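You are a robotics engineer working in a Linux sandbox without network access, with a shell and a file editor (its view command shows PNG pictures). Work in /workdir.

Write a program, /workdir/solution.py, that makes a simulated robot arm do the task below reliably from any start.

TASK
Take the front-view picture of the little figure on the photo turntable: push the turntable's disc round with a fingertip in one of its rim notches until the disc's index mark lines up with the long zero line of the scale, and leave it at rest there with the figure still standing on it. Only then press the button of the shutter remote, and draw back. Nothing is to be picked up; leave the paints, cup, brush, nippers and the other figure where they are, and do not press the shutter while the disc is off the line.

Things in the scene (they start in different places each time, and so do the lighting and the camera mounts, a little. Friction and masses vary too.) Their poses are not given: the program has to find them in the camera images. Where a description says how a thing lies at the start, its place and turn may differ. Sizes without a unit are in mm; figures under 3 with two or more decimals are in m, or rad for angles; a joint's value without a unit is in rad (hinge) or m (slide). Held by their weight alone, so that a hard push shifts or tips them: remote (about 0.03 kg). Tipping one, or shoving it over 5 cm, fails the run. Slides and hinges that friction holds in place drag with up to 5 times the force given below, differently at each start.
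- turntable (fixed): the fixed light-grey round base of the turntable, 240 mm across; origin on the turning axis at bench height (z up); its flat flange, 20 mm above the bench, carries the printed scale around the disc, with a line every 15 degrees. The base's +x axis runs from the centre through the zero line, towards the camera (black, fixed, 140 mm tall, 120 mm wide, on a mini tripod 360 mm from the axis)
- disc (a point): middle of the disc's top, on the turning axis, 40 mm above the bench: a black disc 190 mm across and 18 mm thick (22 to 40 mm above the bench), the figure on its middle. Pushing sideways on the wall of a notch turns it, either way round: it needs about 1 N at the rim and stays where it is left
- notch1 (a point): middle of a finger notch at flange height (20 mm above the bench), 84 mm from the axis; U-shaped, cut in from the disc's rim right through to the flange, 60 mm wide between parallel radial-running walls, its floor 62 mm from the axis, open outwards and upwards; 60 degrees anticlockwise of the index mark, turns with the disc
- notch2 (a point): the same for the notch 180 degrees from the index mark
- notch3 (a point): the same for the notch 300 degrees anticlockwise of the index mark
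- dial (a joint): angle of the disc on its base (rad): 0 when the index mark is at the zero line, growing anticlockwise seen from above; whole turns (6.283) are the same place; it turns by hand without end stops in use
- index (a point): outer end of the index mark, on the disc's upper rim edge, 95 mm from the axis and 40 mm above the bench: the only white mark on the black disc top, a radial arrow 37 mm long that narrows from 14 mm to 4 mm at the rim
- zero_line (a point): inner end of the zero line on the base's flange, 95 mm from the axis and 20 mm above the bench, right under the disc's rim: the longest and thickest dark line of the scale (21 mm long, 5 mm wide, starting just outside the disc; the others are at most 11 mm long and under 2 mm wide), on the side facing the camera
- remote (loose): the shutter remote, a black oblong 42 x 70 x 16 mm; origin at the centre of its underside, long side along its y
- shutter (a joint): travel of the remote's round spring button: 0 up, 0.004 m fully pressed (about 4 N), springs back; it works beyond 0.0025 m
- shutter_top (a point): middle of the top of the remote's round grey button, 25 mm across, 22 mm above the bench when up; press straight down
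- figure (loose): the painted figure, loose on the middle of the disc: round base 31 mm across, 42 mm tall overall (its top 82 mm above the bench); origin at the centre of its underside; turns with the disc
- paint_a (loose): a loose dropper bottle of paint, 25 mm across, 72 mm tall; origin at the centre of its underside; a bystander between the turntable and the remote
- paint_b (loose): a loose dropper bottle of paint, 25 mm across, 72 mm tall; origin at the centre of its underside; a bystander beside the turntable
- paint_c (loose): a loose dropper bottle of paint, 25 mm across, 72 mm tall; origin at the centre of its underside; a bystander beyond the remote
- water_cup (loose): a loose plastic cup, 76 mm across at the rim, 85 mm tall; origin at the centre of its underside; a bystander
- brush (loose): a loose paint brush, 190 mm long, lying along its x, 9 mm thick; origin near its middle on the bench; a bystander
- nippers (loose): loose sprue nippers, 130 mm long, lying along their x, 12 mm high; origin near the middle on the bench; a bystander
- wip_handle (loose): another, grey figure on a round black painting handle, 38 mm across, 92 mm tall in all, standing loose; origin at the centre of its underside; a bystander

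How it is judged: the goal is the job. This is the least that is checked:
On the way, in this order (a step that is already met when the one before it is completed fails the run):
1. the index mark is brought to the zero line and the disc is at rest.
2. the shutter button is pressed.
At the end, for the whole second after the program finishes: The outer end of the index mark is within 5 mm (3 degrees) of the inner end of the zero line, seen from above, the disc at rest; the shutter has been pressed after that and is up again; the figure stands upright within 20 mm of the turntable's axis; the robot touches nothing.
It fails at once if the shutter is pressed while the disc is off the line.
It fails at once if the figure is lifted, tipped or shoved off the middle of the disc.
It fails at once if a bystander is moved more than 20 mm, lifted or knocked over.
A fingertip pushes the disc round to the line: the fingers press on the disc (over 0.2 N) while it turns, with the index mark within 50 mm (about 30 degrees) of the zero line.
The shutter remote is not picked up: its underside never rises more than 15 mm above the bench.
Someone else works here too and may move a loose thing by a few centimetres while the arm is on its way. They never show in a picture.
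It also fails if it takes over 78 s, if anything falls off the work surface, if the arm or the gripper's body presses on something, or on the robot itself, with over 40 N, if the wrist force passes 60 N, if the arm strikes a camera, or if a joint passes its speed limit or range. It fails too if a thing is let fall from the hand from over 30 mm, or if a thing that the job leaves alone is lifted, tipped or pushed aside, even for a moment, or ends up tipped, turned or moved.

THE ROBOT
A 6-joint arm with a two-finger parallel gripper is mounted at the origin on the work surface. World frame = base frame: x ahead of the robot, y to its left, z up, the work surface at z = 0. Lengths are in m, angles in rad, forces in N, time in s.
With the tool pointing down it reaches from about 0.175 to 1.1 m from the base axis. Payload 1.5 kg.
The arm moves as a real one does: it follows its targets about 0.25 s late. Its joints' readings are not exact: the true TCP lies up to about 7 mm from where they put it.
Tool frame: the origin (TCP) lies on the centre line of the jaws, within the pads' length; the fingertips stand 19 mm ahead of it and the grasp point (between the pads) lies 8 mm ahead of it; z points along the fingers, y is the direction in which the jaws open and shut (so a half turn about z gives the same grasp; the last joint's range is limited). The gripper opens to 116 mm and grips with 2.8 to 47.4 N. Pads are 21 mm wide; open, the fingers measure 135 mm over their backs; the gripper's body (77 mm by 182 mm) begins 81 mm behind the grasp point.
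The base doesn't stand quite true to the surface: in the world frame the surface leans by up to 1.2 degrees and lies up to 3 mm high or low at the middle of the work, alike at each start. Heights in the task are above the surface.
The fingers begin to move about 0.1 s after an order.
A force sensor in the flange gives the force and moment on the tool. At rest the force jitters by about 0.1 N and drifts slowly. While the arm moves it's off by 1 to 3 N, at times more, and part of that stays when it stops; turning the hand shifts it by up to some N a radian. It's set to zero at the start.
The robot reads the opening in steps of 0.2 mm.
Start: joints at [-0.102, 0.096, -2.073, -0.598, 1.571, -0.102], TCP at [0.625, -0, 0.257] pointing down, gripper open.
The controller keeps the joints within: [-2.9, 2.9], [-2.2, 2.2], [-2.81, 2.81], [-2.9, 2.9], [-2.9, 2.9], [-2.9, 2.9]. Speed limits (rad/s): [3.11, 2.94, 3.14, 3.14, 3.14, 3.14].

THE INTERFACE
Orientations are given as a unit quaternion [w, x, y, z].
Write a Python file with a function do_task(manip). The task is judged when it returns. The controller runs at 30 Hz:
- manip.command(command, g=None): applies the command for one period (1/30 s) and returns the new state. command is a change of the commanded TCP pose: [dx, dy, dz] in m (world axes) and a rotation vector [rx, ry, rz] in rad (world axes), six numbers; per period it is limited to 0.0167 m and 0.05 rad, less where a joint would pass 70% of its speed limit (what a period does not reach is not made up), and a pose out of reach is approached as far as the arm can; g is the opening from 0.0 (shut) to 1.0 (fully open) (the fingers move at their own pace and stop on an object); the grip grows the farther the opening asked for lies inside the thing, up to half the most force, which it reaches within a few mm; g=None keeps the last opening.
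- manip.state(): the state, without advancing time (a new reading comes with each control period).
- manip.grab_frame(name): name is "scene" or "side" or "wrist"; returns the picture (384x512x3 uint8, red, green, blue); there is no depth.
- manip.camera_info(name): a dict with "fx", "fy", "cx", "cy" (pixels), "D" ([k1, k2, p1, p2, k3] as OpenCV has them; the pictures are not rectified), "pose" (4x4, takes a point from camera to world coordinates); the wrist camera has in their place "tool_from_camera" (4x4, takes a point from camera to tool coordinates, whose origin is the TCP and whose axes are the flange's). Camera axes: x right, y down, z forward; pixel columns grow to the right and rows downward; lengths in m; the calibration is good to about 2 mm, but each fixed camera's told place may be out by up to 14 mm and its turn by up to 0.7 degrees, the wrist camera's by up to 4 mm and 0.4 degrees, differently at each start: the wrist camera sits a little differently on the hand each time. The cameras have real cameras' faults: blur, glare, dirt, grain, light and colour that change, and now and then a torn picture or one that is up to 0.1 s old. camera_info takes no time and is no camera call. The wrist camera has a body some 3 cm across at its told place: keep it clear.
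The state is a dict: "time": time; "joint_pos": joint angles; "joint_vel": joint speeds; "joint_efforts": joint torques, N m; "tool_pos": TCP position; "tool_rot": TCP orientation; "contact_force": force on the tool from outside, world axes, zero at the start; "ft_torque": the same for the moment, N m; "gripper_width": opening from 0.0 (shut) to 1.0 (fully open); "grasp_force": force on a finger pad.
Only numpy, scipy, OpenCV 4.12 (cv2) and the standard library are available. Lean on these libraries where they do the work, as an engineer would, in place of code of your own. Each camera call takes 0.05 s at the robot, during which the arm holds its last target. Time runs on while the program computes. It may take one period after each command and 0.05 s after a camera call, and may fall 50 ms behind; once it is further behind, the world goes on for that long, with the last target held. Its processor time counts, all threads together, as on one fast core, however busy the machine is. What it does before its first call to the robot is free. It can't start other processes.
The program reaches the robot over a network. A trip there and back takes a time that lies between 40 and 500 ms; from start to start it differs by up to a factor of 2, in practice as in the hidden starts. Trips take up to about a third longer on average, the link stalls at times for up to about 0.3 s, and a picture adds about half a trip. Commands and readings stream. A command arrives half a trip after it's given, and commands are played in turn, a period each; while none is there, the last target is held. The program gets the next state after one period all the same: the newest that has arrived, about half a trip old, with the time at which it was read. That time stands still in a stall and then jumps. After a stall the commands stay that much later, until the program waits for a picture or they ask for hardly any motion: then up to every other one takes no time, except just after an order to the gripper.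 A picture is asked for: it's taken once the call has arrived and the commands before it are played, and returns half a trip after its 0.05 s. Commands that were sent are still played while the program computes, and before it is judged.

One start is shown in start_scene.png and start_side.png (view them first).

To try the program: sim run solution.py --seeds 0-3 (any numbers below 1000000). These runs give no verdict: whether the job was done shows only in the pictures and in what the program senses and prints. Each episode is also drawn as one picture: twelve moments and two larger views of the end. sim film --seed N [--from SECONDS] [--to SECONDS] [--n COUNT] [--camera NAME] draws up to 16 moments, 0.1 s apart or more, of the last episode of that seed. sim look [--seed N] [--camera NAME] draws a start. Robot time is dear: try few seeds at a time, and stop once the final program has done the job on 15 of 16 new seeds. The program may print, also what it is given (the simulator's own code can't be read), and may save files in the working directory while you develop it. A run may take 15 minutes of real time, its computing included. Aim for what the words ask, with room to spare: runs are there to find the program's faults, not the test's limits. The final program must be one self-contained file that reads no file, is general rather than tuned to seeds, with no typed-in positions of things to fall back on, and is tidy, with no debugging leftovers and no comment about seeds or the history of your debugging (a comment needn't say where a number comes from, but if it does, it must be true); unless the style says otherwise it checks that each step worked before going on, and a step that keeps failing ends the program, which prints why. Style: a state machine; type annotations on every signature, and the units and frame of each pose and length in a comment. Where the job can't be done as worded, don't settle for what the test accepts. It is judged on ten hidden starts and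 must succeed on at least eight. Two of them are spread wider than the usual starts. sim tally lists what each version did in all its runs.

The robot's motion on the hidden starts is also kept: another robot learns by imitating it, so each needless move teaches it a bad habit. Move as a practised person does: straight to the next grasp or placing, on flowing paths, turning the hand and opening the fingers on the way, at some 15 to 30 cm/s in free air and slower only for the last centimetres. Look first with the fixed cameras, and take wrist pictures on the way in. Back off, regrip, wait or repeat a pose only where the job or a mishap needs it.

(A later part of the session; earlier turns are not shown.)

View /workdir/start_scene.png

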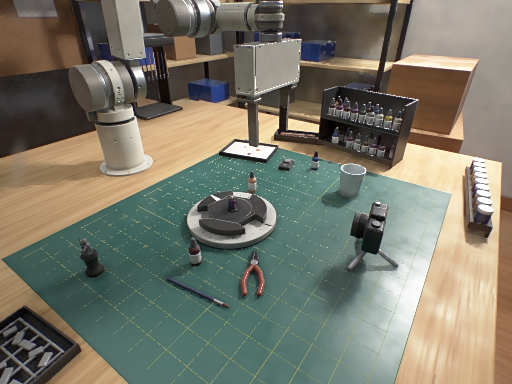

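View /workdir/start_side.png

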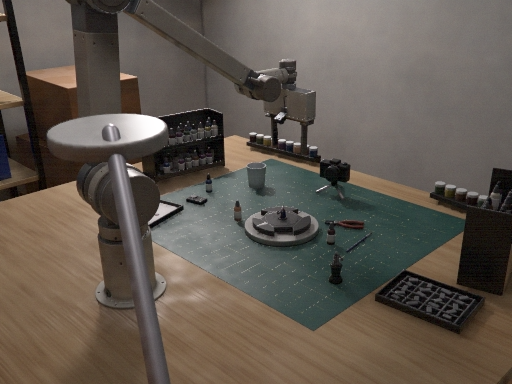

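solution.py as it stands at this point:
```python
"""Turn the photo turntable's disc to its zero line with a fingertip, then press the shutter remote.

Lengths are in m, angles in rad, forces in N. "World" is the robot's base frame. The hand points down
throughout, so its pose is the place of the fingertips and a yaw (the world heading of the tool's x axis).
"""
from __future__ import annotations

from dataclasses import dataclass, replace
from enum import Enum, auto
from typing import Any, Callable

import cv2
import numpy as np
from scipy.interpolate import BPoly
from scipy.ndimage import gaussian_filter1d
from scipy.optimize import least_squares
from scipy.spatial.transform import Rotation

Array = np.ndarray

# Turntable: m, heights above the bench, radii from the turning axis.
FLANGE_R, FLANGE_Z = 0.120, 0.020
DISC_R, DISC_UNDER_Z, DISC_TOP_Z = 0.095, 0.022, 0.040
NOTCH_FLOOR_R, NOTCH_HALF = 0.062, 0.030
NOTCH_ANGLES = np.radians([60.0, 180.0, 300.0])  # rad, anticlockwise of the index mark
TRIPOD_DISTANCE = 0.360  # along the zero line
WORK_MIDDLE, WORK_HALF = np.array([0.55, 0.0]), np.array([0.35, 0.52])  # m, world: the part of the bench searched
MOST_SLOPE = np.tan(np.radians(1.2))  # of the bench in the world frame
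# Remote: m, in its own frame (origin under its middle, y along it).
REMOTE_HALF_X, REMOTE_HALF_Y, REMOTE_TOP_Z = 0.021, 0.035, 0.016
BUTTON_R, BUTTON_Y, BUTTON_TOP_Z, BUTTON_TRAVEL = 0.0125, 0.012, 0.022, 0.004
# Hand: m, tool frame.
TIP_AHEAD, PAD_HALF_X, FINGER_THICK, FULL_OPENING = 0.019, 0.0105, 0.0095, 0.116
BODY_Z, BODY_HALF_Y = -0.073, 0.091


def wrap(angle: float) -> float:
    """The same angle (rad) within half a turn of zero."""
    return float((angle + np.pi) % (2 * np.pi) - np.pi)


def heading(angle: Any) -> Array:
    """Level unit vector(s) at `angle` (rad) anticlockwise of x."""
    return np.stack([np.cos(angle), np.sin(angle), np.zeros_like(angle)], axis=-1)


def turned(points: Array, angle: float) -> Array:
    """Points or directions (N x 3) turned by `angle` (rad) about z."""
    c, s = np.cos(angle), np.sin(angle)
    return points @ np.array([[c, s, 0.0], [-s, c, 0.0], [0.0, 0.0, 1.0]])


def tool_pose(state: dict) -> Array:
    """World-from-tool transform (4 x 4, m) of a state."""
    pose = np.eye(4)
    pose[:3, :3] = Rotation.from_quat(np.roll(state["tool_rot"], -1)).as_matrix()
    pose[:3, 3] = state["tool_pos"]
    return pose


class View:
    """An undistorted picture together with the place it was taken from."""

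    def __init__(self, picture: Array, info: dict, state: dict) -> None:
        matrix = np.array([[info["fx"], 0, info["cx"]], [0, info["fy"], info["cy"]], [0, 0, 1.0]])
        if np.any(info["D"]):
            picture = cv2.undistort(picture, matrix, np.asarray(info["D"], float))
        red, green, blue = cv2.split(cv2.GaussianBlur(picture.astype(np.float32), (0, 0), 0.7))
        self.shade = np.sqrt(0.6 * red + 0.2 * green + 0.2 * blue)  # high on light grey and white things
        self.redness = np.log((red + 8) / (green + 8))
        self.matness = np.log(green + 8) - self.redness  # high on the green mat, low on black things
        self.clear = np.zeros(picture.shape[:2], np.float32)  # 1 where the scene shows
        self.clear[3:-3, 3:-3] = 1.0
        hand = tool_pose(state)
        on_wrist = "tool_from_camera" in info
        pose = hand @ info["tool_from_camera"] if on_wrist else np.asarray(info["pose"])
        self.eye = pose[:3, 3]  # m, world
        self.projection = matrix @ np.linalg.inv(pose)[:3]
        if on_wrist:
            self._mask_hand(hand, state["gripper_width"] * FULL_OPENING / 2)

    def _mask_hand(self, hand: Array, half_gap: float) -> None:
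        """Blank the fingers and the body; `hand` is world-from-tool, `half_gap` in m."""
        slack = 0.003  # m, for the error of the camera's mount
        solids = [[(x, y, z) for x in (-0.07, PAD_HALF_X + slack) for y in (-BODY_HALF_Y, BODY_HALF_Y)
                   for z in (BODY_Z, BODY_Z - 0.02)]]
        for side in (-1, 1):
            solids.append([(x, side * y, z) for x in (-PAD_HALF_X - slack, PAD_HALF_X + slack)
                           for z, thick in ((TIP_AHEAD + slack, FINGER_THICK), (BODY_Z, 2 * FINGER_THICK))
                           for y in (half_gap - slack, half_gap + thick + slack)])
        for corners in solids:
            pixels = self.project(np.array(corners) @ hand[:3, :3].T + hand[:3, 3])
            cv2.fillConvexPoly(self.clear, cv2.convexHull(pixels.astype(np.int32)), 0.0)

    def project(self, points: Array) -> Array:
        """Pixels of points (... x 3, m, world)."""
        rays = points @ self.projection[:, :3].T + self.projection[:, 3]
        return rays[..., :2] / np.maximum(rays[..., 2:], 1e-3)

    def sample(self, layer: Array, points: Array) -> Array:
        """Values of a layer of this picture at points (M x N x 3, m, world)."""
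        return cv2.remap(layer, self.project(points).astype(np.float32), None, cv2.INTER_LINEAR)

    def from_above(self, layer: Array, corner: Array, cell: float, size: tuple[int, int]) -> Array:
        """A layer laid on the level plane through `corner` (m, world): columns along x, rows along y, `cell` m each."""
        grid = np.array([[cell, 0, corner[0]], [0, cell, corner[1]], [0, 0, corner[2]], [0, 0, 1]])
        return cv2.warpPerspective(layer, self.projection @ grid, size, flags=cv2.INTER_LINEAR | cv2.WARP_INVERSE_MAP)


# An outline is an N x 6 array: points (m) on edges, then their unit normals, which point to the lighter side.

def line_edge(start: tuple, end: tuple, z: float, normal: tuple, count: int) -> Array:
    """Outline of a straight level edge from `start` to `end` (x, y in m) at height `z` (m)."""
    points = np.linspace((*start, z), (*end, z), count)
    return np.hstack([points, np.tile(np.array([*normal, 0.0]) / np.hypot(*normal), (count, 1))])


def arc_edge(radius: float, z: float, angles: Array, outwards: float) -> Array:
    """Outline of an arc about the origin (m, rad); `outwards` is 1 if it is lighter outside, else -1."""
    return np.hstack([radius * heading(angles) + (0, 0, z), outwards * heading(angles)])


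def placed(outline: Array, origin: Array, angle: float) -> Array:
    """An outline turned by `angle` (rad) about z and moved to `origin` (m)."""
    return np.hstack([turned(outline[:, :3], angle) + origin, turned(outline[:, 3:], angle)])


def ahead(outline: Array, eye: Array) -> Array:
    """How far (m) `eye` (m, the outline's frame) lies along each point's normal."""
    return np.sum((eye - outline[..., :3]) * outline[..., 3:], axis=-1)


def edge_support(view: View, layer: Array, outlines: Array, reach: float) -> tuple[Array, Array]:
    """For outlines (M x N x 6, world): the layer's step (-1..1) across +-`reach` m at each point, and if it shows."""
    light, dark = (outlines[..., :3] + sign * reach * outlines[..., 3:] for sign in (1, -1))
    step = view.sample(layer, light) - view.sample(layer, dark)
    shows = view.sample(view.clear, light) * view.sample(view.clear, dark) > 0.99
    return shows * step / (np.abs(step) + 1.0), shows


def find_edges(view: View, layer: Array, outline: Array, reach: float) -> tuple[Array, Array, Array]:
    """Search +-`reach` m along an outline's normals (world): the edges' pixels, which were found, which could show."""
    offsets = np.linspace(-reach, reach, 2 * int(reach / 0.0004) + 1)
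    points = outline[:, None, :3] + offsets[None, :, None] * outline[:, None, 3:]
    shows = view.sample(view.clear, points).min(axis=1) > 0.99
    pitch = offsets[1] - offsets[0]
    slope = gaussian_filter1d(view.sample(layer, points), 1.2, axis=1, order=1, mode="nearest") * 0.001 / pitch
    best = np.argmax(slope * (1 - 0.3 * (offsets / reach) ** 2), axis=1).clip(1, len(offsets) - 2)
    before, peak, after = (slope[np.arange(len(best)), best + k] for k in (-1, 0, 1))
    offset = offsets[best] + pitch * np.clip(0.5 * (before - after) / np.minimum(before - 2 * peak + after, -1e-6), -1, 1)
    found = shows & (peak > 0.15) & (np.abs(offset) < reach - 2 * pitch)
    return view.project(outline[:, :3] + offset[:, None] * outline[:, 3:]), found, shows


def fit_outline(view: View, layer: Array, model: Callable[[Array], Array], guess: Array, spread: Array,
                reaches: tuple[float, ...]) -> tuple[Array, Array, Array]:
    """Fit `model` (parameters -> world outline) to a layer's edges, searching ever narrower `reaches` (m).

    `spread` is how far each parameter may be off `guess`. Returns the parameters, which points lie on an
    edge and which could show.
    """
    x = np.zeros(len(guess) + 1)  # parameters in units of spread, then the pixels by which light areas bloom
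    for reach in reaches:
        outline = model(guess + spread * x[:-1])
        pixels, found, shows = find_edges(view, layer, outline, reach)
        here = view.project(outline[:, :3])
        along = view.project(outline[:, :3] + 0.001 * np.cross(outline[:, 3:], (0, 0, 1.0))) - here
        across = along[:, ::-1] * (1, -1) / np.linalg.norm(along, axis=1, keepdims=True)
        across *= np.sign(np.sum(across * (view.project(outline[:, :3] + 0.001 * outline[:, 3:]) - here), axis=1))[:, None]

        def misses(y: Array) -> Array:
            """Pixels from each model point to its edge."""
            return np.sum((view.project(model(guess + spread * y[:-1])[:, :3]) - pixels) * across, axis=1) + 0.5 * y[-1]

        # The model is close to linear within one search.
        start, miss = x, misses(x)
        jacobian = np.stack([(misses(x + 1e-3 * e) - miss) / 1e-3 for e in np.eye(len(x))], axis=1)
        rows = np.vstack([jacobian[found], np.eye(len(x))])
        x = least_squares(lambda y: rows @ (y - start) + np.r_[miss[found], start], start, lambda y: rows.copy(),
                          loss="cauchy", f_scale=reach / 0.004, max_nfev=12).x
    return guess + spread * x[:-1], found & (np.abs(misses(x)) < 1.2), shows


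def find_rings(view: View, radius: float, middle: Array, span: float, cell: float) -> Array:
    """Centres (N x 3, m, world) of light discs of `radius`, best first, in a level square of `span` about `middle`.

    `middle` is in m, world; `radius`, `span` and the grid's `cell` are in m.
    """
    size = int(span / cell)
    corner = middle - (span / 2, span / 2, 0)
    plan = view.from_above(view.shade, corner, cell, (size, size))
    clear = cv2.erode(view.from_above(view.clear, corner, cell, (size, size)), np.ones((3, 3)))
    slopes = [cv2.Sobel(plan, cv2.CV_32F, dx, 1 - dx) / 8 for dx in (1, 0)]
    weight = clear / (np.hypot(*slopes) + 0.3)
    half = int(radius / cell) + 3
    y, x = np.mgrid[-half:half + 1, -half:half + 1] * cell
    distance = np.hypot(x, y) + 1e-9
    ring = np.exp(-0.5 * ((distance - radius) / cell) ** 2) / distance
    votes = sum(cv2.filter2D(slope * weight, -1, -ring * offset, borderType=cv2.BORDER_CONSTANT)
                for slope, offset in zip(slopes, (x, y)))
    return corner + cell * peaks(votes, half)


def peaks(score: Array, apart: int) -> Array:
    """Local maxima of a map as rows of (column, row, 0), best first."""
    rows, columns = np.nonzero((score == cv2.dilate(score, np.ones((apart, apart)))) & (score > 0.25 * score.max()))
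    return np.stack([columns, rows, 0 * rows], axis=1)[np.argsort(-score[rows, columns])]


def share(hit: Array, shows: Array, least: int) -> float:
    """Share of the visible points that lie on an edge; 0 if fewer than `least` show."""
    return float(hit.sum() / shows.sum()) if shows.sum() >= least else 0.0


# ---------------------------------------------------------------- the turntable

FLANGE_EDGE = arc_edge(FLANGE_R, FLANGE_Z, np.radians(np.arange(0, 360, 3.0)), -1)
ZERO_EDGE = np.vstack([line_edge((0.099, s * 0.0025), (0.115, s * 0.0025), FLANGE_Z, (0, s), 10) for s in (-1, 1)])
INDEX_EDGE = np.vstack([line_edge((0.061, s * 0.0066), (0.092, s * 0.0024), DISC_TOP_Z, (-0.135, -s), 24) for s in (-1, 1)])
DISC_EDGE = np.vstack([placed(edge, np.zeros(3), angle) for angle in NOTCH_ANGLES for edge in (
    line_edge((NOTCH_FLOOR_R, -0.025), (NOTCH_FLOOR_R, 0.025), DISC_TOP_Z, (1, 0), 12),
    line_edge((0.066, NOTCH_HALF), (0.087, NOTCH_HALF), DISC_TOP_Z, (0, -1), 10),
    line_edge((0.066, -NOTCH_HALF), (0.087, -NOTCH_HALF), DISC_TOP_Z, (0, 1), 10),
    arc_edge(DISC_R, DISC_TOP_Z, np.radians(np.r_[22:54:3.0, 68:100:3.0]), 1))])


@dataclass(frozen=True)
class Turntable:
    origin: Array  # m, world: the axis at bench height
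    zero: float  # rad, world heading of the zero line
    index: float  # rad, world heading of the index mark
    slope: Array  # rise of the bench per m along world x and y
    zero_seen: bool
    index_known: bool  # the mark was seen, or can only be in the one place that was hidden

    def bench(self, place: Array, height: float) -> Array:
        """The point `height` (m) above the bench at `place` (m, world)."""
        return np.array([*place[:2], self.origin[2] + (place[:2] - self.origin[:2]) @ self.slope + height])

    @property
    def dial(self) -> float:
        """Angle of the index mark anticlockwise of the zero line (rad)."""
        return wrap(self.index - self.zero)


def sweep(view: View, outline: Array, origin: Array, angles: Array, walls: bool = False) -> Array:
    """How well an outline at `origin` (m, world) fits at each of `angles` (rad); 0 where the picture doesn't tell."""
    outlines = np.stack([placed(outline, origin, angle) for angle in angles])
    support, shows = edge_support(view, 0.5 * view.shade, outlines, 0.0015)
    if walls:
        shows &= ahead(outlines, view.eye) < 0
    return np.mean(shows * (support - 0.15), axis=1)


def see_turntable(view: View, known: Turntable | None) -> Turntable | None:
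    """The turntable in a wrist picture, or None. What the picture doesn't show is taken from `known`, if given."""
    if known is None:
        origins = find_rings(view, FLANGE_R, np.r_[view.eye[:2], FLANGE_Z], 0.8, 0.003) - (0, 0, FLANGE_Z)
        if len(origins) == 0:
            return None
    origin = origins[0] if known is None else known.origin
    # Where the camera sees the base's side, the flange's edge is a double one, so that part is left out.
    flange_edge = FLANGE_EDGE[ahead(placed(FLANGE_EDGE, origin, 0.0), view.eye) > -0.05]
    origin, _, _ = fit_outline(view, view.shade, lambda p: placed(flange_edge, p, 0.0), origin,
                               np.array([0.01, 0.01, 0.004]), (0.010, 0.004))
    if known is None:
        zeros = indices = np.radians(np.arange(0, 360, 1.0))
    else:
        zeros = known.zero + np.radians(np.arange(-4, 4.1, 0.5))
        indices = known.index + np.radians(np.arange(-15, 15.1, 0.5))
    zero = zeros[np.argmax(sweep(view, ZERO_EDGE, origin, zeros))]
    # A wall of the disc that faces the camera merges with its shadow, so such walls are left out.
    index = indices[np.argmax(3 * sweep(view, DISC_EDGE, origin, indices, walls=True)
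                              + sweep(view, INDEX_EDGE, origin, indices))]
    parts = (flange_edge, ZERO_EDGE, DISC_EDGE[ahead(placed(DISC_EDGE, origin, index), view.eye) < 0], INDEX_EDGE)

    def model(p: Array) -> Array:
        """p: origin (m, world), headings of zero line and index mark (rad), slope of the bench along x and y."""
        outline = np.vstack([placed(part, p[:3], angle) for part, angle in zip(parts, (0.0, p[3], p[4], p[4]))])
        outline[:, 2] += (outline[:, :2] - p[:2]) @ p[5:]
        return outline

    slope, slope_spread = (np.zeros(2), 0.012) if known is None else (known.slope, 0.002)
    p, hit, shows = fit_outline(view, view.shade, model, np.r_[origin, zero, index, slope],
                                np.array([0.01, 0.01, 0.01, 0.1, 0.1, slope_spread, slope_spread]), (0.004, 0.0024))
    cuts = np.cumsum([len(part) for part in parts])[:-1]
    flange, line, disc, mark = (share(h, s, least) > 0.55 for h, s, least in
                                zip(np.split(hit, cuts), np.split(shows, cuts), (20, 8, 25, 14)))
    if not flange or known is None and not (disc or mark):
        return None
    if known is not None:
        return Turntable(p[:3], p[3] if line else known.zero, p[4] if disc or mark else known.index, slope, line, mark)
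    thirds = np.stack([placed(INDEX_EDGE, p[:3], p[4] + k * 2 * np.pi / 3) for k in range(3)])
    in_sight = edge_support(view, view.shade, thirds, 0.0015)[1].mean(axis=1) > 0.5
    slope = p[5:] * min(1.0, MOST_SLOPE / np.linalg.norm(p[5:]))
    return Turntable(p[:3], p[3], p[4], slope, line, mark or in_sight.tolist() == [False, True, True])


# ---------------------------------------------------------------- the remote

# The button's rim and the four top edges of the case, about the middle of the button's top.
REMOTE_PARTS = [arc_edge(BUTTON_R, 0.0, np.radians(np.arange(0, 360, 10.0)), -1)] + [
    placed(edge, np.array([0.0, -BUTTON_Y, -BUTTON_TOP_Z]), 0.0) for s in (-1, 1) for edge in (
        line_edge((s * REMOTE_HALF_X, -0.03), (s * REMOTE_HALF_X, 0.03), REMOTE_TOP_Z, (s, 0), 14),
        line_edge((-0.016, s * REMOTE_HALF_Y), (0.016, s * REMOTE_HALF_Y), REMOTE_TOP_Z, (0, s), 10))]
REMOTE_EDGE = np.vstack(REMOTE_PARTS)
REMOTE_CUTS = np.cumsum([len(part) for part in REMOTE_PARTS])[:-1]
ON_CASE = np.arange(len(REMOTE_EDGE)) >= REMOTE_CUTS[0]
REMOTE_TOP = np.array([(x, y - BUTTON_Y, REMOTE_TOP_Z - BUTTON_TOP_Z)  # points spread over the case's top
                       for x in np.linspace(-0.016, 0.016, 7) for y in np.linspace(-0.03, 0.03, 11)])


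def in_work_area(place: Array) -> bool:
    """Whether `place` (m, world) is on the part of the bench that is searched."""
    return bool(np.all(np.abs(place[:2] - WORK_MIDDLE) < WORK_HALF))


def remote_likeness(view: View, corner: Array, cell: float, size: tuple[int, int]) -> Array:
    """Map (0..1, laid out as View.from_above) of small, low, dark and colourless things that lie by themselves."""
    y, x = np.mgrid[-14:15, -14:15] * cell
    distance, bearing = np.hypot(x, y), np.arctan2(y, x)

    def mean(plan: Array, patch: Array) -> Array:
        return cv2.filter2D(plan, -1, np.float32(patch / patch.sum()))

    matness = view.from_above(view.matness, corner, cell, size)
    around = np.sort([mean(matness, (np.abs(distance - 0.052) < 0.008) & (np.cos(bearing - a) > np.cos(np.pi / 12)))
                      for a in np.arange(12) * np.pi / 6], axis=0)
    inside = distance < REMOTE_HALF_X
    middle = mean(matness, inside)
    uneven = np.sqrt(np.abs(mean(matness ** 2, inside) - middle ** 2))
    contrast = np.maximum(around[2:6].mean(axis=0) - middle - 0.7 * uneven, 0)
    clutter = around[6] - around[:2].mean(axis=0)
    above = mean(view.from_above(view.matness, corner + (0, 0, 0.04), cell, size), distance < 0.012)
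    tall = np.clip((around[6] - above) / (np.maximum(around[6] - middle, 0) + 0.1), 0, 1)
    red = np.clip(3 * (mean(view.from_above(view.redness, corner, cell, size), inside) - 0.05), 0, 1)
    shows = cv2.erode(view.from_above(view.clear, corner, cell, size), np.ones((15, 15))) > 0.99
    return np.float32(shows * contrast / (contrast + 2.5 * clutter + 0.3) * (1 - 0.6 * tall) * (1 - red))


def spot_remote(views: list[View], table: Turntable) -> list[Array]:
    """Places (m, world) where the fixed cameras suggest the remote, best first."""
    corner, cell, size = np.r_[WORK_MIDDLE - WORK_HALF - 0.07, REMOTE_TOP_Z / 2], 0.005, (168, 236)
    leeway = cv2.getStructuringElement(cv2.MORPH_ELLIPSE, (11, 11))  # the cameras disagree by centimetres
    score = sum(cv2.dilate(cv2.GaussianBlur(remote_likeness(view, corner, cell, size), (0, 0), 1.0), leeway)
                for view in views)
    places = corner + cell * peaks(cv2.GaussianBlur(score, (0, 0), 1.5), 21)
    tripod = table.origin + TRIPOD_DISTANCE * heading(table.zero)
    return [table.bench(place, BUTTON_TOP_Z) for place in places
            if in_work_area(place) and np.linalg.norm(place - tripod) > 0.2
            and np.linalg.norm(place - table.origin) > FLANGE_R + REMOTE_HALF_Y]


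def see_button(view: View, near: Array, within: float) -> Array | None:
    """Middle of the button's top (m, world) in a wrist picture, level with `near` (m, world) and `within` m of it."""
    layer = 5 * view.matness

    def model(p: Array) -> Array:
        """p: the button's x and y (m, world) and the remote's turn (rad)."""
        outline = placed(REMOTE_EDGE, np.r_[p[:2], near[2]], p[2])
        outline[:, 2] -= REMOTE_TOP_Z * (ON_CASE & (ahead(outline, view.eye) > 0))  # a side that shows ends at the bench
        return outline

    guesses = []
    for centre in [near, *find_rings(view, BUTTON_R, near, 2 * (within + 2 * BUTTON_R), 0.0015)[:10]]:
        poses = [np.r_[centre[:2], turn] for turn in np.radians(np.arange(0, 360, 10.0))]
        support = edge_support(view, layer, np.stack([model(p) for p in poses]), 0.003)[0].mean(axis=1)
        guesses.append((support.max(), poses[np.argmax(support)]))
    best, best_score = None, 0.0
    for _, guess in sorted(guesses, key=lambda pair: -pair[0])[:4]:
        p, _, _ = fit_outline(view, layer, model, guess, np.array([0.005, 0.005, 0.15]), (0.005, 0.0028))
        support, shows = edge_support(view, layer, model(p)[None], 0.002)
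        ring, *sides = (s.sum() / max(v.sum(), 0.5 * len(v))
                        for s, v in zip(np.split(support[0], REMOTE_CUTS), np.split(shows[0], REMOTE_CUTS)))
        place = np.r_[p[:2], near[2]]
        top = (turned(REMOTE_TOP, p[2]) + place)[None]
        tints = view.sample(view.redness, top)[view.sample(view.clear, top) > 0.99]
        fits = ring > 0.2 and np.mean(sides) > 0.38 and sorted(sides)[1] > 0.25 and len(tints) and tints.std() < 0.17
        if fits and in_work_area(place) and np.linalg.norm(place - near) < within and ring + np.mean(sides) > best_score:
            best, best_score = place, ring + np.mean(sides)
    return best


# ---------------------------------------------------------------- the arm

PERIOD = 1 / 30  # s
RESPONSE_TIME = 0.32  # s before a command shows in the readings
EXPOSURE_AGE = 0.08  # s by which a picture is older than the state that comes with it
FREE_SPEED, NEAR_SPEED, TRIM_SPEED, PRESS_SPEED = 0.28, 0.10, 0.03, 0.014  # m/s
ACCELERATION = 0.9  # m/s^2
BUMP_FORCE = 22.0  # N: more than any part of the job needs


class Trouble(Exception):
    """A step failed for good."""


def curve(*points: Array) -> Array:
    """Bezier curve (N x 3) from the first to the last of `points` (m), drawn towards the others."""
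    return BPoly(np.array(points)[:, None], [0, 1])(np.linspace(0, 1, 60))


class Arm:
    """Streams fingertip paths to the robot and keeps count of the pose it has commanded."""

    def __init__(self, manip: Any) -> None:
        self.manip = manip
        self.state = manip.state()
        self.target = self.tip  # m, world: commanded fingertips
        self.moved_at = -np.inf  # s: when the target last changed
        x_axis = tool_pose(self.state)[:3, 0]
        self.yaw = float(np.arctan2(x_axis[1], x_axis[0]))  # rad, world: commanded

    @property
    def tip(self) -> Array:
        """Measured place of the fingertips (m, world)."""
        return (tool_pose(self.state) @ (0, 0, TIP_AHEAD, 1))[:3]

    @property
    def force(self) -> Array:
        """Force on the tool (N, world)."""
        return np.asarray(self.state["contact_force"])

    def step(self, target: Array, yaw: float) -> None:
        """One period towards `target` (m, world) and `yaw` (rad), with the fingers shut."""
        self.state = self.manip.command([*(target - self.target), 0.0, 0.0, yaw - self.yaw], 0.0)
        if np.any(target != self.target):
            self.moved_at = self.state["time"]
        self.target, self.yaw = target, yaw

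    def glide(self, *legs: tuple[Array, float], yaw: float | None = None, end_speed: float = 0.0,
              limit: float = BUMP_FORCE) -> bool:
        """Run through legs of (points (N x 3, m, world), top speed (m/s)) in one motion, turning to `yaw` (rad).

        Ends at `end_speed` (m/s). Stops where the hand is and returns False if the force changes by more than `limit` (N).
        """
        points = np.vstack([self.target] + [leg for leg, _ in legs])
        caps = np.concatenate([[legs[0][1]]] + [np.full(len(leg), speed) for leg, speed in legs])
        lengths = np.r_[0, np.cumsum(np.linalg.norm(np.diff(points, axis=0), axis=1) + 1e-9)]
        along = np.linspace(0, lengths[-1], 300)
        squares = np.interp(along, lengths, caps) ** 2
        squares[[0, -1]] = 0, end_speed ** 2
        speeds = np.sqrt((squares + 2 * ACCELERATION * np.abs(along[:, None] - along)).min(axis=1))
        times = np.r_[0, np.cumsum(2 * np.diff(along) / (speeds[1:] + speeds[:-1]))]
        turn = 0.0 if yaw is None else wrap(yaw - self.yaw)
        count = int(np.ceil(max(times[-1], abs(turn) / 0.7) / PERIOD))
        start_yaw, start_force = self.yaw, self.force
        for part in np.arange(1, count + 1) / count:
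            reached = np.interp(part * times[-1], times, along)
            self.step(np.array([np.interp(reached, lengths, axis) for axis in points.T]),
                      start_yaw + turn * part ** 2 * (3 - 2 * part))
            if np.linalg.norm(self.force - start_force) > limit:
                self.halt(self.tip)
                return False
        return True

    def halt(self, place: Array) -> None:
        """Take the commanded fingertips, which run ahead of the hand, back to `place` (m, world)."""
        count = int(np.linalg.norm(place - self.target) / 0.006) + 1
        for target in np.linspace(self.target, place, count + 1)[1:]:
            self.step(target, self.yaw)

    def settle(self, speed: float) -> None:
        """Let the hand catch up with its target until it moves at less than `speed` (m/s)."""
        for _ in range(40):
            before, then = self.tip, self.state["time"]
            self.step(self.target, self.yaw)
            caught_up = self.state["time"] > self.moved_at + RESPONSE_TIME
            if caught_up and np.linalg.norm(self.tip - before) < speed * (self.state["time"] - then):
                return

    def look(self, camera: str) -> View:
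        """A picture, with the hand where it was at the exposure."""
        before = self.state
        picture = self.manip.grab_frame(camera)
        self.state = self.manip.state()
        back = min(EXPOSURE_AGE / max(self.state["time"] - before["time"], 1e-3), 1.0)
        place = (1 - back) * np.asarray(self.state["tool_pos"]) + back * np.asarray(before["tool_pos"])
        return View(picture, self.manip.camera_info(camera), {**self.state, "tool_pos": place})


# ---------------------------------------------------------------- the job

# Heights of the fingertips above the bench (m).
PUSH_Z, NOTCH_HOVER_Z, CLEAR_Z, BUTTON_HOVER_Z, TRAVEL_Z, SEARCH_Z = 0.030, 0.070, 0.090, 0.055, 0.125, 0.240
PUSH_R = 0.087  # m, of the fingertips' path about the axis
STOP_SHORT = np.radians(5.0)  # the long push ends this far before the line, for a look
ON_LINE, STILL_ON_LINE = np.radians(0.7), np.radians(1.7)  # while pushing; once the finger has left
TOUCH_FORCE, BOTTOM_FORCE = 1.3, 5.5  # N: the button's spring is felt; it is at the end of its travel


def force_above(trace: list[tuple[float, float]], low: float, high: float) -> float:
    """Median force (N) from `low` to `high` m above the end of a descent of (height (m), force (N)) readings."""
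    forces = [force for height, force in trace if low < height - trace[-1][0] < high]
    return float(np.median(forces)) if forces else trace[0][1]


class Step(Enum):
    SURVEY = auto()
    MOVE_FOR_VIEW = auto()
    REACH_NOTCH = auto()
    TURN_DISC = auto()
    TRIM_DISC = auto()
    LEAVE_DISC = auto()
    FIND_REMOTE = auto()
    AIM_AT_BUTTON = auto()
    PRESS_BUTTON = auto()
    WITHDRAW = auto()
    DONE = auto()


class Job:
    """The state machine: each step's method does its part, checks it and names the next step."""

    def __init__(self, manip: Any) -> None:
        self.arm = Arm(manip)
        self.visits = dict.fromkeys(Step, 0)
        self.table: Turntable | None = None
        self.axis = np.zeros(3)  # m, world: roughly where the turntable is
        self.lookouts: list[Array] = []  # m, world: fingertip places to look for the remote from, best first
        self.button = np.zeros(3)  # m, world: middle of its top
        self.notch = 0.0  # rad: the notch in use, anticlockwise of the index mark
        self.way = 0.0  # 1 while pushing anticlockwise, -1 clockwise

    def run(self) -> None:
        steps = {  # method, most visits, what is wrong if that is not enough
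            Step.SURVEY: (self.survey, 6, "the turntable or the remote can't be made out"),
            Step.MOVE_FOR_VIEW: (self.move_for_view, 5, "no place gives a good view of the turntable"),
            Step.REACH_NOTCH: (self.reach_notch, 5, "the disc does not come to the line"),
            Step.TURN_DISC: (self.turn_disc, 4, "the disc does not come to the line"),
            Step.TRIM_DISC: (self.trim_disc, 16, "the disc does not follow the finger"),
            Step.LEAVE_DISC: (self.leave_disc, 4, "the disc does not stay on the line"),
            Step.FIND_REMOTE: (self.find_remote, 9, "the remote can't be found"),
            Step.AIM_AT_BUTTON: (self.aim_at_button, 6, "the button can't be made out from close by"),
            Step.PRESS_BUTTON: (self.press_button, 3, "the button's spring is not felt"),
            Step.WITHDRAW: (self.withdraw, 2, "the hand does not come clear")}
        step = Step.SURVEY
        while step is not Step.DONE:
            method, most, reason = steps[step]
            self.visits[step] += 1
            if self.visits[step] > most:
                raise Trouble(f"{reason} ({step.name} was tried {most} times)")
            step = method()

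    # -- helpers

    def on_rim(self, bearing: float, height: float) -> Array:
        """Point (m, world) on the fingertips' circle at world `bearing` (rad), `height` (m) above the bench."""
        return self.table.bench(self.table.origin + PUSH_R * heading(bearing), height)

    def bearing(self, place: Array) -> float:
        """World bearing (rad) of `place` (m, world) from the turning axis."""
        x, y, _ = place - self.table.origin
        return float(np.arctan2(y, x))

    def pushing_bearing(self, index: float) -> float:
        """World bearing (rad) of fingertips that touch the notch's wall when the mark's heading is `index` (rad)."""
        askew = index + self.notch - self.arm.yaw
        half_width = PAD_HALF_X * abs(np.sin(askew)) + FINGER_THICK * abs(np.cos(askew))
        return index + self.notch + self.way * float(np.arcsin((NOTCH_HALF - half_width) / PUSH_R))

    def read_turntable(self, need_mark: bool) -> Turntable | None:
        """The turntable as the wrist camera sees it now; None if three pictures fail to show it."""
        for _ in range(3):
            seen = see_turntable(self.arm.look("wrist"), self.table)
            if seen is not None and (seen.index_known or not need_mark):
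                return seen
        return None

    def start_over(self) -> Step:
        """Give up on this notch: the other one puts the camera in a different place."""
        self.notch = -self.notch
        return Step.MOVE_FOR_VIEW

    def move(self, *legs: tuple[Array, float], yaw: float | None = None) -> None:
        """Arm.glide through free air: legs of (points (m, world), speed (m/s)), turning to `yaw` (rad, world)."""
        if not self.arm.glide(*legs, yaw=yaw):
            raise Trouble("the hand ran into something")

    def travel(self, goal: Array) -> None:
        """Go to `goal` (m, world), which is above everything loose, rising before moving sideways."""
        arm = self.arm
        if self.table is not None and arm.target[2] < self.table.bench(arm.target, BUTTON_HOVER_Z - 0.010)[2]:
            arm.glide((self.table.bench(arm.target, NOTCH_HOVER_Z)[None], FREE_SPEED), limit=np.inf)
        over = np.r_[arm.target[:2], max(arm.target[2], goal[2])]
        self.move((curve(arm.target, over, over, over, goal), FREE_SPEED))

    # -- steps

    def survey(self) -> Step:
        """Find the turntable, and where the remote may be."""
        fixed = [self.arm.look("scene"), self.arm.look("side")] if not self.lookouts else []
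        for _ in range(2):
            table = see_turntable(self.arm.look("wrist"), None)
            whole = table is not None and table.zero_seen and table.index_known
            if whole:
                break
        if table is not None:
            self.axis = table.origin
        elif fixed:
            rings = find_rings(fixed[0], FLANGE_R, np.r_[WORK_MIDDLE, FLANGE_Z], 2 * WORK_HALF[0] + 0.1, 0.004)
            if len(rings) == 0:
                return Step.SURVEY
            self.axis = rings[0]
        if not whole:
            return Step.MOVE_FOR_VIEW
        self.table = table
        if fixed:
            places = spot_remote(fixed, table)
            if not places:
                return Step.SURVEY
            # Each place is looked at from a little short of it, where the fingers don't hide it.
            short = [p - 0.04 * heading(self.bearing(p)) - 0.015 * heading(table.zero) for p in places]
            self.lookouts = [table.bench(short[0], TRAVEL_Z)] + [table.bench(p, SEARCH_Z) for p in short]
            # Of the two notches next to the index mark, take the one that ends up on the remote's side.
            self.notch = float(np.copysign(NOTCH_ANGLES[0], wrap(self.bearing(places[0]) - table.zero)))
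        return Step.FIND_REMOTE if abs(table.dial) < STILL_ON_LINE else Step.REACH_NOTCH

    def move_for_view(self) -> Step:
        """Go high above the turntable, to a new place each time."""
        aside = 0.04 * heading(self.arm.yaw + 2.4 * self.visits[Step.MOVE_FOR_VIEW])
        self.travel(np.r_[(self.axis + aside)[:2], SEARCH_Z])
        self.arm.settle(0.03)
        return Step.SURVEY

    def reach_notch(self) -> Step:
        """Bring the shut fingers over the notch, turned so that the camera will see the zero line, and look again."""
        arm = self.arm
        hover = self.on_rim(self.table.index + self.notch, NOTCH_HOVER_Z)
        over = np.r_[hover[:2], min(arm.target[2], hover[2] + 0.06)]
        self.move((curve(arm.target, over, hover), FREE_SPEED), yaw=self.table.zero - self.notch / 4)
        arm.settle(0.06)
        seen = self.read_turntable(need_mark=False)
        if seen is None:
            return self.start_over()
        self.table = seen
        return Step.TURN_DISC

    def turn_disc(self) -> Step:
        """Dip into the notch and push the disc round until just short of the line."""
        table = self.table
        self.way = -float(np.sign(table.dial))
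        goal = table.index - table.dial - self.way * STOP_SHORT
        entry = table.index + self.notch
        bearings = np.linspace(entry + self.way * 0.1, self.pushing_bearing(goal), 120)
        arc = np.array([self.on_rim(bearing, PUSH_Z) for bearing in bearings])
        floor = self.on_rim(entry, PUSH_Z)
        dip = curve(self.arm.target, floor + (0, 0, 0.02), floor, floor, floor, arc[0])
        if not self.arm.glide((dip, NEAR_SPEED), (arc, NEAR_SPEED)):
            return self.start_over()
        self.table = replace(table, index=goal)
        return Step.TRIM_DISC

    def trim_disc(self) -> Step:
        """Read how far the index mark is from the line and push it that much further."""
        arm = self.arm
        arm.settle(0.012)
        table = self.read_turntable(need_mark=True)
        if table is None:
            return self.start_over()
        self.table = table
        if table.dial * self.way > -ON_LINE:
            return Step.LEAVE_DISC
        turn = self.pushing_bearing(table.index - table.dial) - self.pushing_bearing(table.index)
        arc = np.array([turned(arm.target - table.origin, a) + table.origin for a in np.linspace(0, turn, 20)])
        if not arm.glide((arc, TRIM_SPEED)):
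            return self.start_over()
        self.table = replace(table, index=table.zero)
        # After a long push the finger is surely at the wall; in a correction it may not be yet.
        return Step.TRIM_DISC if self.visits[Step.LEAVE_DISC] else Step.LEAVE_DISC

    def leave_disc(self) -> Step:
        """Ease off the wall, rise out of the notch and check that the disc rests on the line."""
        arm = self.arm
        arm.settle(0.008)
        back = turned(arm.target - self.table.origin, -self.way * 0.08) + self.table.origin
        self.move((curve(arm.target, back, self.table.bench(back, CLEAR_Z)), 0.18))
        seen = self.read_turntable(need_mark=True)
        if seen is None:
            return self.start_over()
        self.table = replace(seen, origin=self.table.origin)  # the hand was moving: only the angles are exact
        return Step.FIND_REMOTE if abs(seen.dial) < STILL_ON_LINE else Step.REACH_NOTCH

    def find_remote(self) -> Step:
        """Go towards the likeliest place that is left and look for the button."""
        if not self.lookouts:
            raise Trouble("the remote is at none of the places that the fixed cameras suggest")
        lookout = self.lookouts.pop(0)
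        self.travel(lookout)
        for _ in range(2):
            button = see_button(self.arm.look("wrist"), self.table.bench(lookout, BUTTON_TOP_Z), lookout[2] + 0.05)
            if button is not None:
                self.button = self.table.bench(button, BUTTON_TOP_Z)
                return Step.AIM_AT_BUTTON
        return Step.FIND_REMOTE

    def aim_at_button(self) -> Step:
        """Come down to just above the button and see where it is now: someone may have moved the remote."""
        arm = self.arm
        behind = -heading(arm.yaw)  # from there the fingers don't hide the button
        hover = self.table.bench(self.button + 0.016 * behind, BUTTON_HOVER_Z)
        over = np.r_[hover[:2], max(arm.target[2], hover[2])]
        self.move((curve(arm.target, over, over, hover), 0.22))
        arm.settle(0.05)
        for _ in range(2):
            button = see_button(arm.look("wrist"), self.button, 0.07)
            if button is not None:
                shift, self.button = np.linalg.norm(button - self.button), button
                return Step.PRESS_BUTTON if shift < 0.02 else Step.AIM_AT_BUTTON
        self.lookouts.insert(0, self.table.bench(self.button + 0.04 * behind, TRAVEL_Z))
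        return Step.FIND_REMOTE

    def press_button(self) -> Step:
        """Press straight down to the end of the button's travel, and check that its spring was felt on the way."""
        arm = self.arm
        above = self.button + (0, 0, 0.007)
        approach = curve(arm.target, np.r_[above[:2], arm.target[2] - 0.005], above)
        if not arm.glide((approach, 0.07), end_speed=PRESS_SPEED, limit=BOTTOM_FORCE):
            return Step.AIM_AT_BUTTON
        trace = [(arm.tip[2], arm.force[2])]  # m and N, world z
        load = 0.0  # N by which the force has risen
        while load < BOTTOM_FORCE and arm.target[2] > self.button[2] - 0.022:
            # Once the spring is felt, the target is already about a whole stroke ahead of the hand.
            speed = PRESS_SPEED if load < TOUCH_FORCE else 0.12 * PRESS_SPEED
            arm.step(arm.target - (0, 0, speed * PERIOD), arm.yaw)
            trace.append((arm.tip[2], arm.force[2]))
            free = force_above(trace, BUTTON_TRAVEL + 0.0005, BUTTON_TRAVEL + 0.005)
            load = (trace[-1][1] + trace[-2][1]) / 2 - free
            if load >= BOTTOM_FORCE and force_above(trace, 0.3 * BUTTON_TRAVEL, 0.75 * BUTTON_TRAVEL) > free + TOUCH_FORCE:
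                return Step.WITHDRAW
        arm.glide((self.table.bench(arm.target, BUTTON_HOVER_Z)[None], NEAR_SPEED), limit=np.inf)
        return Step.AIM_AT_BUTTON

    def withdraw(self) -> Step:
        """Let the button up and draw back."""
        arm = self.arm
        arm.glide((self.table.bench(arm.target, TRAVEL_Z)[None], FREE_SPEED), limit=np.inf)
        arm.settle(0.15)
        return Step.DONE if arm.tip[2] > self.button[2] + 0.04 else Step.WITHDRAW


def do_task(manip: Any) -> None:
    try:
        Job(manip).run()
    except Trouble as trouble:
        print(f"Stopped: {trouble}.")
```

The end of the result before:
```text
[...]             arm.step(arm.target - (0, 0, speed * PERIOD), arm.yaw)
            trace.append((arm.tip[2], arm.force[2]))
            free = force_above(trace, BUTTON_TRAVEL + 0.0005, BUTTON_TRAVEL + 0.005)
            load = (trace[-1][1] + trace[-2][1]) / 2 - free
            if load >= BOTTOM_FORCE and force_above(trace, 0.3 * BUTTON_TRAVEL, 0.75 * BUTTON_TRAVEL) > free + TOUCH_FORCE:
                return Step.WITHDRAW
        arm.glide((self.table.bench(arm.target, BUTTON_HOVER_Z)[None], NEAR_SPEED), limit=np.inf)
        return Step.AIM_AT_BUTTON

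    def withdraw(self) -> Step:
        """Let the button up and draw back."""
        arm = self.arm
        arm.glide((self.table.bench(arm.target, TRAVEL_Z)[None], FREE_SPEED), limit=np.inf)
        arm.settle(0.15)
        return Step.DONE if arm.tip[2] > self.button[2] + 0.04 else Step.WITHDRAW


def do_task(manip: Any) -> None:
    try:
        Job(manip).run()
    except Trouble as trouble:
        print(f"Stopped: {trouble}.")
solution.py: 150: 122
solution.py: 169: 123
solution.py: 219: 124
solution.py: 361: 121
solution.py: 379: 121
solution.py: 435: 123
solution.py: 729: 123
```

```bash
cd /workdir; python3 - <<'E'
s=open('solution.py').read()
def rep(a,b):
    global s
    assert s.count(a)==1,a
    s=s.replace(a,b)
rep("DISC_R, DISC_UNDER_Z, DISC_TOP_Z = 0.095, 0.022, 0.040","DISC_R, DISC_TOP_Z = 0.095, 0.040")
rep("""    offset = offsets[best] + pitch * np.clip(0.5 * (before - after) / np.minimum(before - 2 * peak + after, -1e-6), -1, 1)
""","""    between = 0.5 * (before - after) / np.minimum(before - 2 * peak + after, -1e-6)
    offset = offsets[best] + pitch * np.clip(between, -1, 1)
""")
rep("""        across *= np.sign(np.sum(across * (view.project(outline[:, :3] + 0.001 * outline[:, 3:]) - here), axis=1))[:, None]
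""","""        lighter = view.project(outline[:, :3] + 0.001 * outline[:, 3:]) - here
        across *= np.sign(np.sum(across * lighter, axis=1, keepdims=True))
""")
rep("""        x = least_squares(lambda y: rows @ (y - start) + np.r_[miss[found], start], start, lambda y: rows.copy(),
                          loss="cauchy", f_scale=reach / 0.004, max_nfev=12).x
""","""
        def residuals(y: Array) -> Array:
            return rows @ (y - start) + np.r_[miss[found], start]

        x = least_squares(residuals, start, loss="cauchy", f_scale=reach / 0.004, max_nfev=12).x
""")
rep("""INDEX_EDGE = np.vstack([line_edge((0.061, s * 0.0066), (0.092, s * 0.0024), DISC_TOP_Z, (-0.135, -s), 24) for s in (-1, 1)])""",
"""INDEX_EDGE = np.vstack([line_edge((0.061, s * 0.0066), (0.092, s * 0.0024), DISC_TOP_Z, (-0.135, -s), 24)
                        for s in (-1, 1)])""")
rep("FLANGE_EDGE = arc_edge(","# Outlines (m) about the axis at bench height: the base's with x along the zero line, the disc's along the mark.\nFLANGE_EDGE = arc_edge(")
rep("""    origin, _, _ = fit_outline(view, view.shade, lambda p: placed(flange_edge, p, 0.0), origin,
                               np.array([0.01, 0.01, 0.004]), (0.010, 0.004))
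""","""    origin, _, _ = fit_outline(view, view.shade, partial(placed, flange_edge, angle=0.0), origin,
                               np.array([0.01, 0.01, 0.004]), (0.010, 0.004))
""")
rep("from typing import","from functools import partial\nfrom operator import itemgetter\nfrom typing import")
rep("key=lambda pair: -pair[0])","key=itemgetter(0), reverse=True)")
rep("""        outline[:, 2] -= REMOTE_TOP_Z * (ON_CASE & (ahead(outline, view.eye) > 0))  # a side that shows ends at the bench
""","""        # Where the camera sees a side of the case, its outline is down on the bench.
        outline[:, 2] -= REMOTE_TOP_Z * (ON_CASE & (ahead(outline, view.eye) > 0))
""")
rep("""        fits = ring > 0.2 and np.mean(sides) > 0.38 and sorted(sides)[1] > 0.25 and len(tints) and tints.std() < 0.17
        if fits and in_work_area(place) and np.linalg.norm(place - near) < within and ring + np.mean(sides) > best_score:
            best, best_score = place, ring + np.mean(sides)
""","""        shaped = ring > 0.2 and np.mean(sides) > 0.38 and sorted(sides)[1] > 0.25
        plain = len(tints) > 0 and tints.std() < 0.17
        score = ring + np.mean(sides)
        if shaped and plain and in_work_area(place) and np.linalg.norm(place - near) < within and score > best_score:
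            best, best_score = place, score
""")
rep("""            if load >= BOTTOM_FORCE and force_above(trace, 0.3 * BUTTON_TRAVEL, 0.75 * BUTTON_TRAVEL) > free + TOUCH_FORCE:
""","""            spring = force_above(trace, 0.3 * BUTTON_TRAVEL, 0.75 * BUTTON_TRAVEL) - free
            if load >= BOTTOM_FORCE and spring > TOUCH_FORCE:
""")
rep("""            arm.step(arm.target - (0, 0, speed * PERIOD), arm.yaw)
""","""            ahead_of_hand = arm.tip[2] - arm.target[2]  # m: grows while the link stalls
            arm.step(arm.target - (0, 0, speed * PERIOD if ahead_of_hand < PRESS_LEAD else 0), arm.yaw)
""")
rep("while load < BOTTOM_FORCE and arm.target[2] > self.button[2] - 0.022:","deadline = arm.state[\"time\"] + 5.0  # s\n        while load < BOTTOM_FORCE and arm.target[2] > self.button[2] - 0.022 and arm.state[\"time\"] < deadline:")
rep("TOUCH_FORCE, BOTTOM_FORCE = 1.3","PRESS_LEAD = 0.009  # m: the most that the target may run ahead of the hand while pressing\nTOUCH_FORCE, BOTTOM_FORCE = 1.3")
rep("limit=BOTTOM_FORCE)","limit=2 * BOTTOM_FORCE)")
open('solution.py','w').write(s)
E
sed -n 275,475p solution.py; grep -n lambda solution.py;  awk 'length>120{print FILENAME": "FNR": "length}' solution.py
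```

```text
    if known is None:
        zeros = indices = np.radians(np.arange(0, 360, 1.0))
    else:
        zeros = known.zero + np.radians(np.arange(-4, 4.1, 0.5))
        indices = known.index + np.radians(np.arange(-15, 15.1, 0.5))
    zero = zeros[np.argmax(sweep(view, ZERO_EDGE, origin, zeros))]
    # A wall of the disc that faces the camera merges with its shadow, so such walls are left out.
    index = indices[np.argmax(3 * sweep(view, DISC_EDGE, origin, indices, walls=True)
                              + sweep(view, INDEX_EDGE, origin, indices))]
    parts = (flange_edge, ZERO_EDGE, DISC_EDGE[ahead(placed(DISC_EDGE, origin, index), view.eye) < 0], INDEX_EDGE)

    def model(p: Array) -> Array:
        """p: origin (m, world), headings of zero line and index mark (rad), slope of the bench along x and y."""
        outline = np.vstack([placed(part, p[:3], angle) for part, angle in zip(parts, (0.0, p[3], p[4], p[4]))])
        outline[:, 2] += (outline[:, :2] - p[:2]) @ p[5:]
        return outline

    slope, slope_spread = (np.zeros(2), 0.012) if known is None else (known.slope, 0.002)
    p, hit, shows = fit_outline(view, view.shade, model, np.r_[origin, zero, index, slope],
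                                np.array([0.01, 0.01, 0.01, 0.1, 0.1, slope_spread, slope_spread]), (0.004, 0.0024))
    cuts = np.cumsum([len(part) for part in parts])[:-1]
    flange, line, disc, mark = (share(h, s, least) > 0.55 for h, s, least in
                                zip(np.split(hit, cuts), np.split(shows, cuts), (20, 8, 25, 14)))
    if not flange or known is None and not (disc or mark):
        return None
    if known is not None:
        return Turntable(p[:3], p[3] if line else known.zero, p[4] if disc or mark else known.index, slope, line, mark)
    thirds = np.stack([placed(INDEX_EDGE, p[:3], p[4] + k * 2 * np.pi / 3) for k in range(3)])
    in_sight = edge_support(view, view.shade, thirds, 0.0015)[1].mean(axis=1) > 0.5
    slope = p[5:] * min(1.0, MOST_SLOPE / np.linalg.norm(p[5:]))
    return Turntable(p[:3], p[3], p[4], slope, line, mark or in_sight.tolist() == [False, True, True])


# ---------------------------------------------------------------- the remote

# The button's rim and the four top edges of the case, about the middle of the button's top.
REMOTE_PARTS = [arc_edge(BUTTON_R, 0.0, np.radians(np.arange(0, 360, 10.0)), -1)] + [
    placed(edge, np.array([0.0, -BUTTON_Y, -BUTTON_TOP_Z]), 0.0) for s in (-1, 1) for edge in (
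        line_edge((s * REMOTE_HALF_X, -0.03), (s * REMOTE_HALF_X, 0.03), REMOTE_TOP_Z, (s, 0), 14),
        line_edge((-0.016, s * REMOTE_HALF_Y), (0.016, s * REMOTE_HALF_Y), REMOTE_TOP_Z, (0, s), 10))]
REMOTE_EDGE = np.vstack(REMOTE_PARTS)
REMOTE_CUTS = np.cumsum([len(part) for part in REMOTE_PARTS])[:-1]
ON_CASE = np.arange(len(REMOTE_EDGE)) >= REMOTE_CUTS[0]
REMOTE_TOP = np.array([(x, y - BUTTON_Y, REMOTE_TOP_Z - BUTTON_TOP_Z)  # points spread over the case's top
                       for x in np.linspace(-0.016, 0.016, 7) for y in np.linspace(-0.03, 0.03, 11)])


def in_work_area(place: Array) -> bool:
    """Whether `place` (m, world) is on the part of the bench that is searched."""
    return bool(np.all(np.abs(place[:2] - WORK_MIDDLE) < WORK_HALF))


def remote_likeness(view: View, corner: Array, cell: float, size: tuple[int, int]) -> Array:
    """Map (0..1, laid out as View.from_above) of small, low, dark and colourless things that lie by themselves."""
    y, x = np.mgrid[-14:15, -14:15] * cell
    distance, bearing = np.hypot(x, y), np.arctan2(y, x)

    def mean(plan: Array, patch: Array) -> Array:
        return cv2.filter2D(plan, -1, np.float32(patch / patch.sum()))

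    matness = view.from_above(view.matness, corner, cell, size)
    around = np.sort([mean(matness, (np.abs(distance - 0.052) < 0.008) & (np.cos(bearing - a) > np.cos(np.pi / 12)))
                      for a in np.arange(12) * np.pi / 6], axis=0)
    inside = distance < REMOTE_HALF_X
    middle = mean(matness, inside)
    uneven = np.sqrt(np.abs(mean(matness ** 2, inside) - middle ** 2))
    contrast = np.maximum(around[2:6].mean(axis=0) - middle - 0.7 * uneven, 0)
    clutter = around[6] - around[:2].mean(axis=0)
    above = mean(view.from_above(view.matness, corner + (0, 0, 0.04), cell, size), distance < 0.012)
    tall = np.clip((around[6] - above) / (np.maximum(around[6] - middle, 0) + 0.1), 0, 1)
    red = np.clip(3 * (mean(view.from_above(view.redness, corner, cell, size), inside) - 0.05), 0, 1)
    shows = cv2.erode(view.from_above(view.clear, corner, cell, size), np.ones((15, 15))) > 0.99
    return np.float32(shows * contrast / (contrast + 2.5 * clutter + 0.3) * (1 - 0.6 * tall) * (1 - red))


def spot_remote(views: list[View], table: Turntable) -> list[Array]:
    """Places (m, world) where the fixed cameras suggest the remote, best first."""
    corner, cell, size = np.r_[WORK_MIDDLE - WORK_HALF - 0.07, REMOTE_TOP_Z / 2], 0.005, (168, 236)
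    leeway = cv2.getStructuringElement(cv2.MORPH_ELLIPSE, (11, 11))  # the cameras disagree by centimetres
    score = sum(cv2.dilate(cv2.GaussianBlur(remote_likeness(view, corner, cell, size), (0, 0), 1.0), leeway)
                for view in views)
    places = corner + cell * peaks(cv2.GaussianBlur(score, (0, 0), 1.5), 21)
    tripod = table.origin + TRIPOD_DISTANCE * heading(table.zero)
    return [table.bench(place, BUTTON_TOP_Z) for place in places
            if in_work_area(place) and np.linalg.norm(place - tripod) > 0.2
            and np.linalg.norm(place - table.origin) > FLANGE_R + REMOTE_HALF_Y]


def see_button(view: View, near: Array, within: float) -> Array | None:
    """Middle of the button's top (m, world) in a wrist picture, level with `near` (m, world) and `within` m of it."""
    layer = 5 * view.matness

    def model(p: Array) -> Array:
        """p: the button's x and y (m, world) and the remote's turn (rad)."""
        outline = placed(REMOTE_EDGE, np.r_[p[:2], near[2]], p[2])
        # Where the camera sees a side of the case, its outline is down on the bench.
        outline[:, 2] -= REMOTE_TOP_Z * (ON_CASE & (ahead(outline, view.eye) > 0))
        return outline

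    guesses = []
    for centre in [near, *find_rings(view, BUTTON_R, near, 2 * (within + 2 * BUTTON_R), 0.0015)[:10]]:
        poses = [np.r_[centre[:2], turn] for turn in np.radians(np.arange(0, 360, 10.0))]
        support = edge_support(view, layer, np.stack([model(p) for p in poses]), 0.003)[0].mean(axis=1)
        guesses.append((support.max(), poses[np.argmax(support)]))
    best, best_score = None, 0.0
    for _, guess in sorted(guesses, key=itemgetter(0), reverse=True)[:4]:
        p, _, _ = fit_outline(view, layer, model, guess, np.array([0.005, 0.005, 0.15]), (0.005, 0.0028))
        support, shows = edge_support(view, layer, model(p)[None], 0.002)
        ring, *sides = (s.sum() / max(v.sum(), 0.5 * len(v))
                        for s, v in zip(np.split(support[0], REMOTE_CUTS), np.split(shows[0], REMOTE_CUTS)))
        place = np.r_[p[:2], near[2]]
        top = (turned(REMOTE_TOP, p[2]) + place)[None]
        tints = view.sample(view.redness, top)[view.sample(view.clear, top) > 0.99]
        shaped = ring > 0.2 and np.mean(sides) > 0.38 and sorted(sides)[1] > 0.25
        plain = len(tints) > 0 and tints.std() < 0.17
        score = ring + np.mean(sides)
        if shaped and plain and in_work_area(place) and np.linalg.norm(place - near) < within and score > best_score:
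            best, best_score = place, score
    return best


# ---------------------------------------------------------------- the arm

PERIOD = 1 / 30  # s
RESPONSE_TIME = 0.32  # s before a command shows in the readings
EXPOSURE_AGE = 0.08  # s by which a picture is older than the state that comes with it
FREE_SPEED, NEAR_SPEED, TRIM_SPEED, PRESS_SPEED = 0.28, 0.10, 0.03, 0.014  # m/s
ACCELERATION = 0.9  # m/s^2
BUMP_FORCE = 22.0  # N: more than any part of the job needs


class Trouble(Exception):
    """A step failed for good."""


def curve(*points: Array) -> Array:
    """Bezier curve (N x 3) from the first to the last of `points` (m), drawn towards the others."""
    return BPoly(np.array(points)[:, None], [0, 1])(np.linspace(0, 1, 60))


class Arm:
    """Streams fingertip paths to the robot and keeps count of the pose it has commanded."""

    def __init__(self, manip: Any) -> None:
        self.manip = manip
        self.state = manip.state()
        self.target = self.tip  # m, world: commanded fingertips
        self.moved_at = -np.inf  # s: when the target last changed
        x_axis = tool_pose(self.state)[:3, 0]
        self.yaw = float(np.arctan2(x_axis[1], x_axis[0]))  # rad, world: commanded

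    @property
    def tip(self) -> Array:
        """Measured place of the fingertips (m, world)."""
        return (tool_pose(self.state) @ (0, 0, TIP_AHEAD, 1))[:3]

    @property
    def force(self) -> Array:
        """Force on the tool (N, world)."""
        return np.asarray(self.state["contact_force"])

    def step(self, target: Array, yaw: float) -> None:
        """One period towards `target` (m, world) and `yaw` (rad), with the fingers shut."""
        self.state = self.manip.command([*(target - self.target), 0.0, 0.0, yaw - self.yaw], 0.0)
        if np.any(target != self.target):
            self.moved_at = self.state["time"]
        self.target, self.yaw = target, yaw

    def glide(self, *legs: tuple[Array, float], yaw: float | None = None, end_speed: float = 0.0,
              limit: float = BUMP_FORCE) -> bool:
        """Run through legs of (points (N x 3, m, world), top speed (m/s)) in one motion, turning to `yaw` (rad).

        Ends at `end_speed` (m/s). Stops where the hand is and returns False if the force changes by more than `limit` (N).
        """
        points = np.vstack([self.target] + [leg for leg, _ in legs])
        caps = np.concatenate([[legs[0][1]]] + [np.full(len(leg), speed) for leg, speed in legs])
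        lengths = np.r_[0, np.cumsum(np.linalg.norm(np.diff(points, axis=0), axis=1) + 1e-9)]
        along = np.linspace(0, lengths[-1], 300)
        squares = np.interp(along, lengths, caps) ** 2
        squares[[0, -1]] = 0, end_speed ** 2
        speeds = np.sqrt((squares + 2 * ACCELERATION * np.abs(along[:, None] - along)).min(axis=1))
        times = np.r_[0, np.cumsum(2 * np.diff(along) / (speeds[1:] + speeds[:-1]))]
        turn = 0.0 if yaw is None else wrap(yaw - self.yaw)
        count = int(np.ceil(max(times[-1], abs(turn) / 0.7) / PERIOD))
        start_yaw, start_force = self.yaw, self.force
        for part in np.arange(1, count + 1) / count:
            reached = np.interp(part * times[-1], times, along)
            self.step(np.array([np.interp(reached, lengths, axis) for axis in points.T]),
                      start_yaw + turn * part ** 2 * (3 - 2 * part))
            if np.linalg.norm(self.force - start_force) > limit:
                self.halt(self.tip)
                return False
        return True

    def halt(self, place: Array) -> None:
        """Take the commanded fingertips, which run ahead of the hand, back to `place` (m, world)."""
        count = int(np.linalg.norm(place - self.target) / 0.006) + 1
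        for target in np.linspace(self.target, place, count + 1)[1:]:
            self.step(target, self.yaw)

    def settle(self, speed: float) -> None:
solution.py: 447: 123
```

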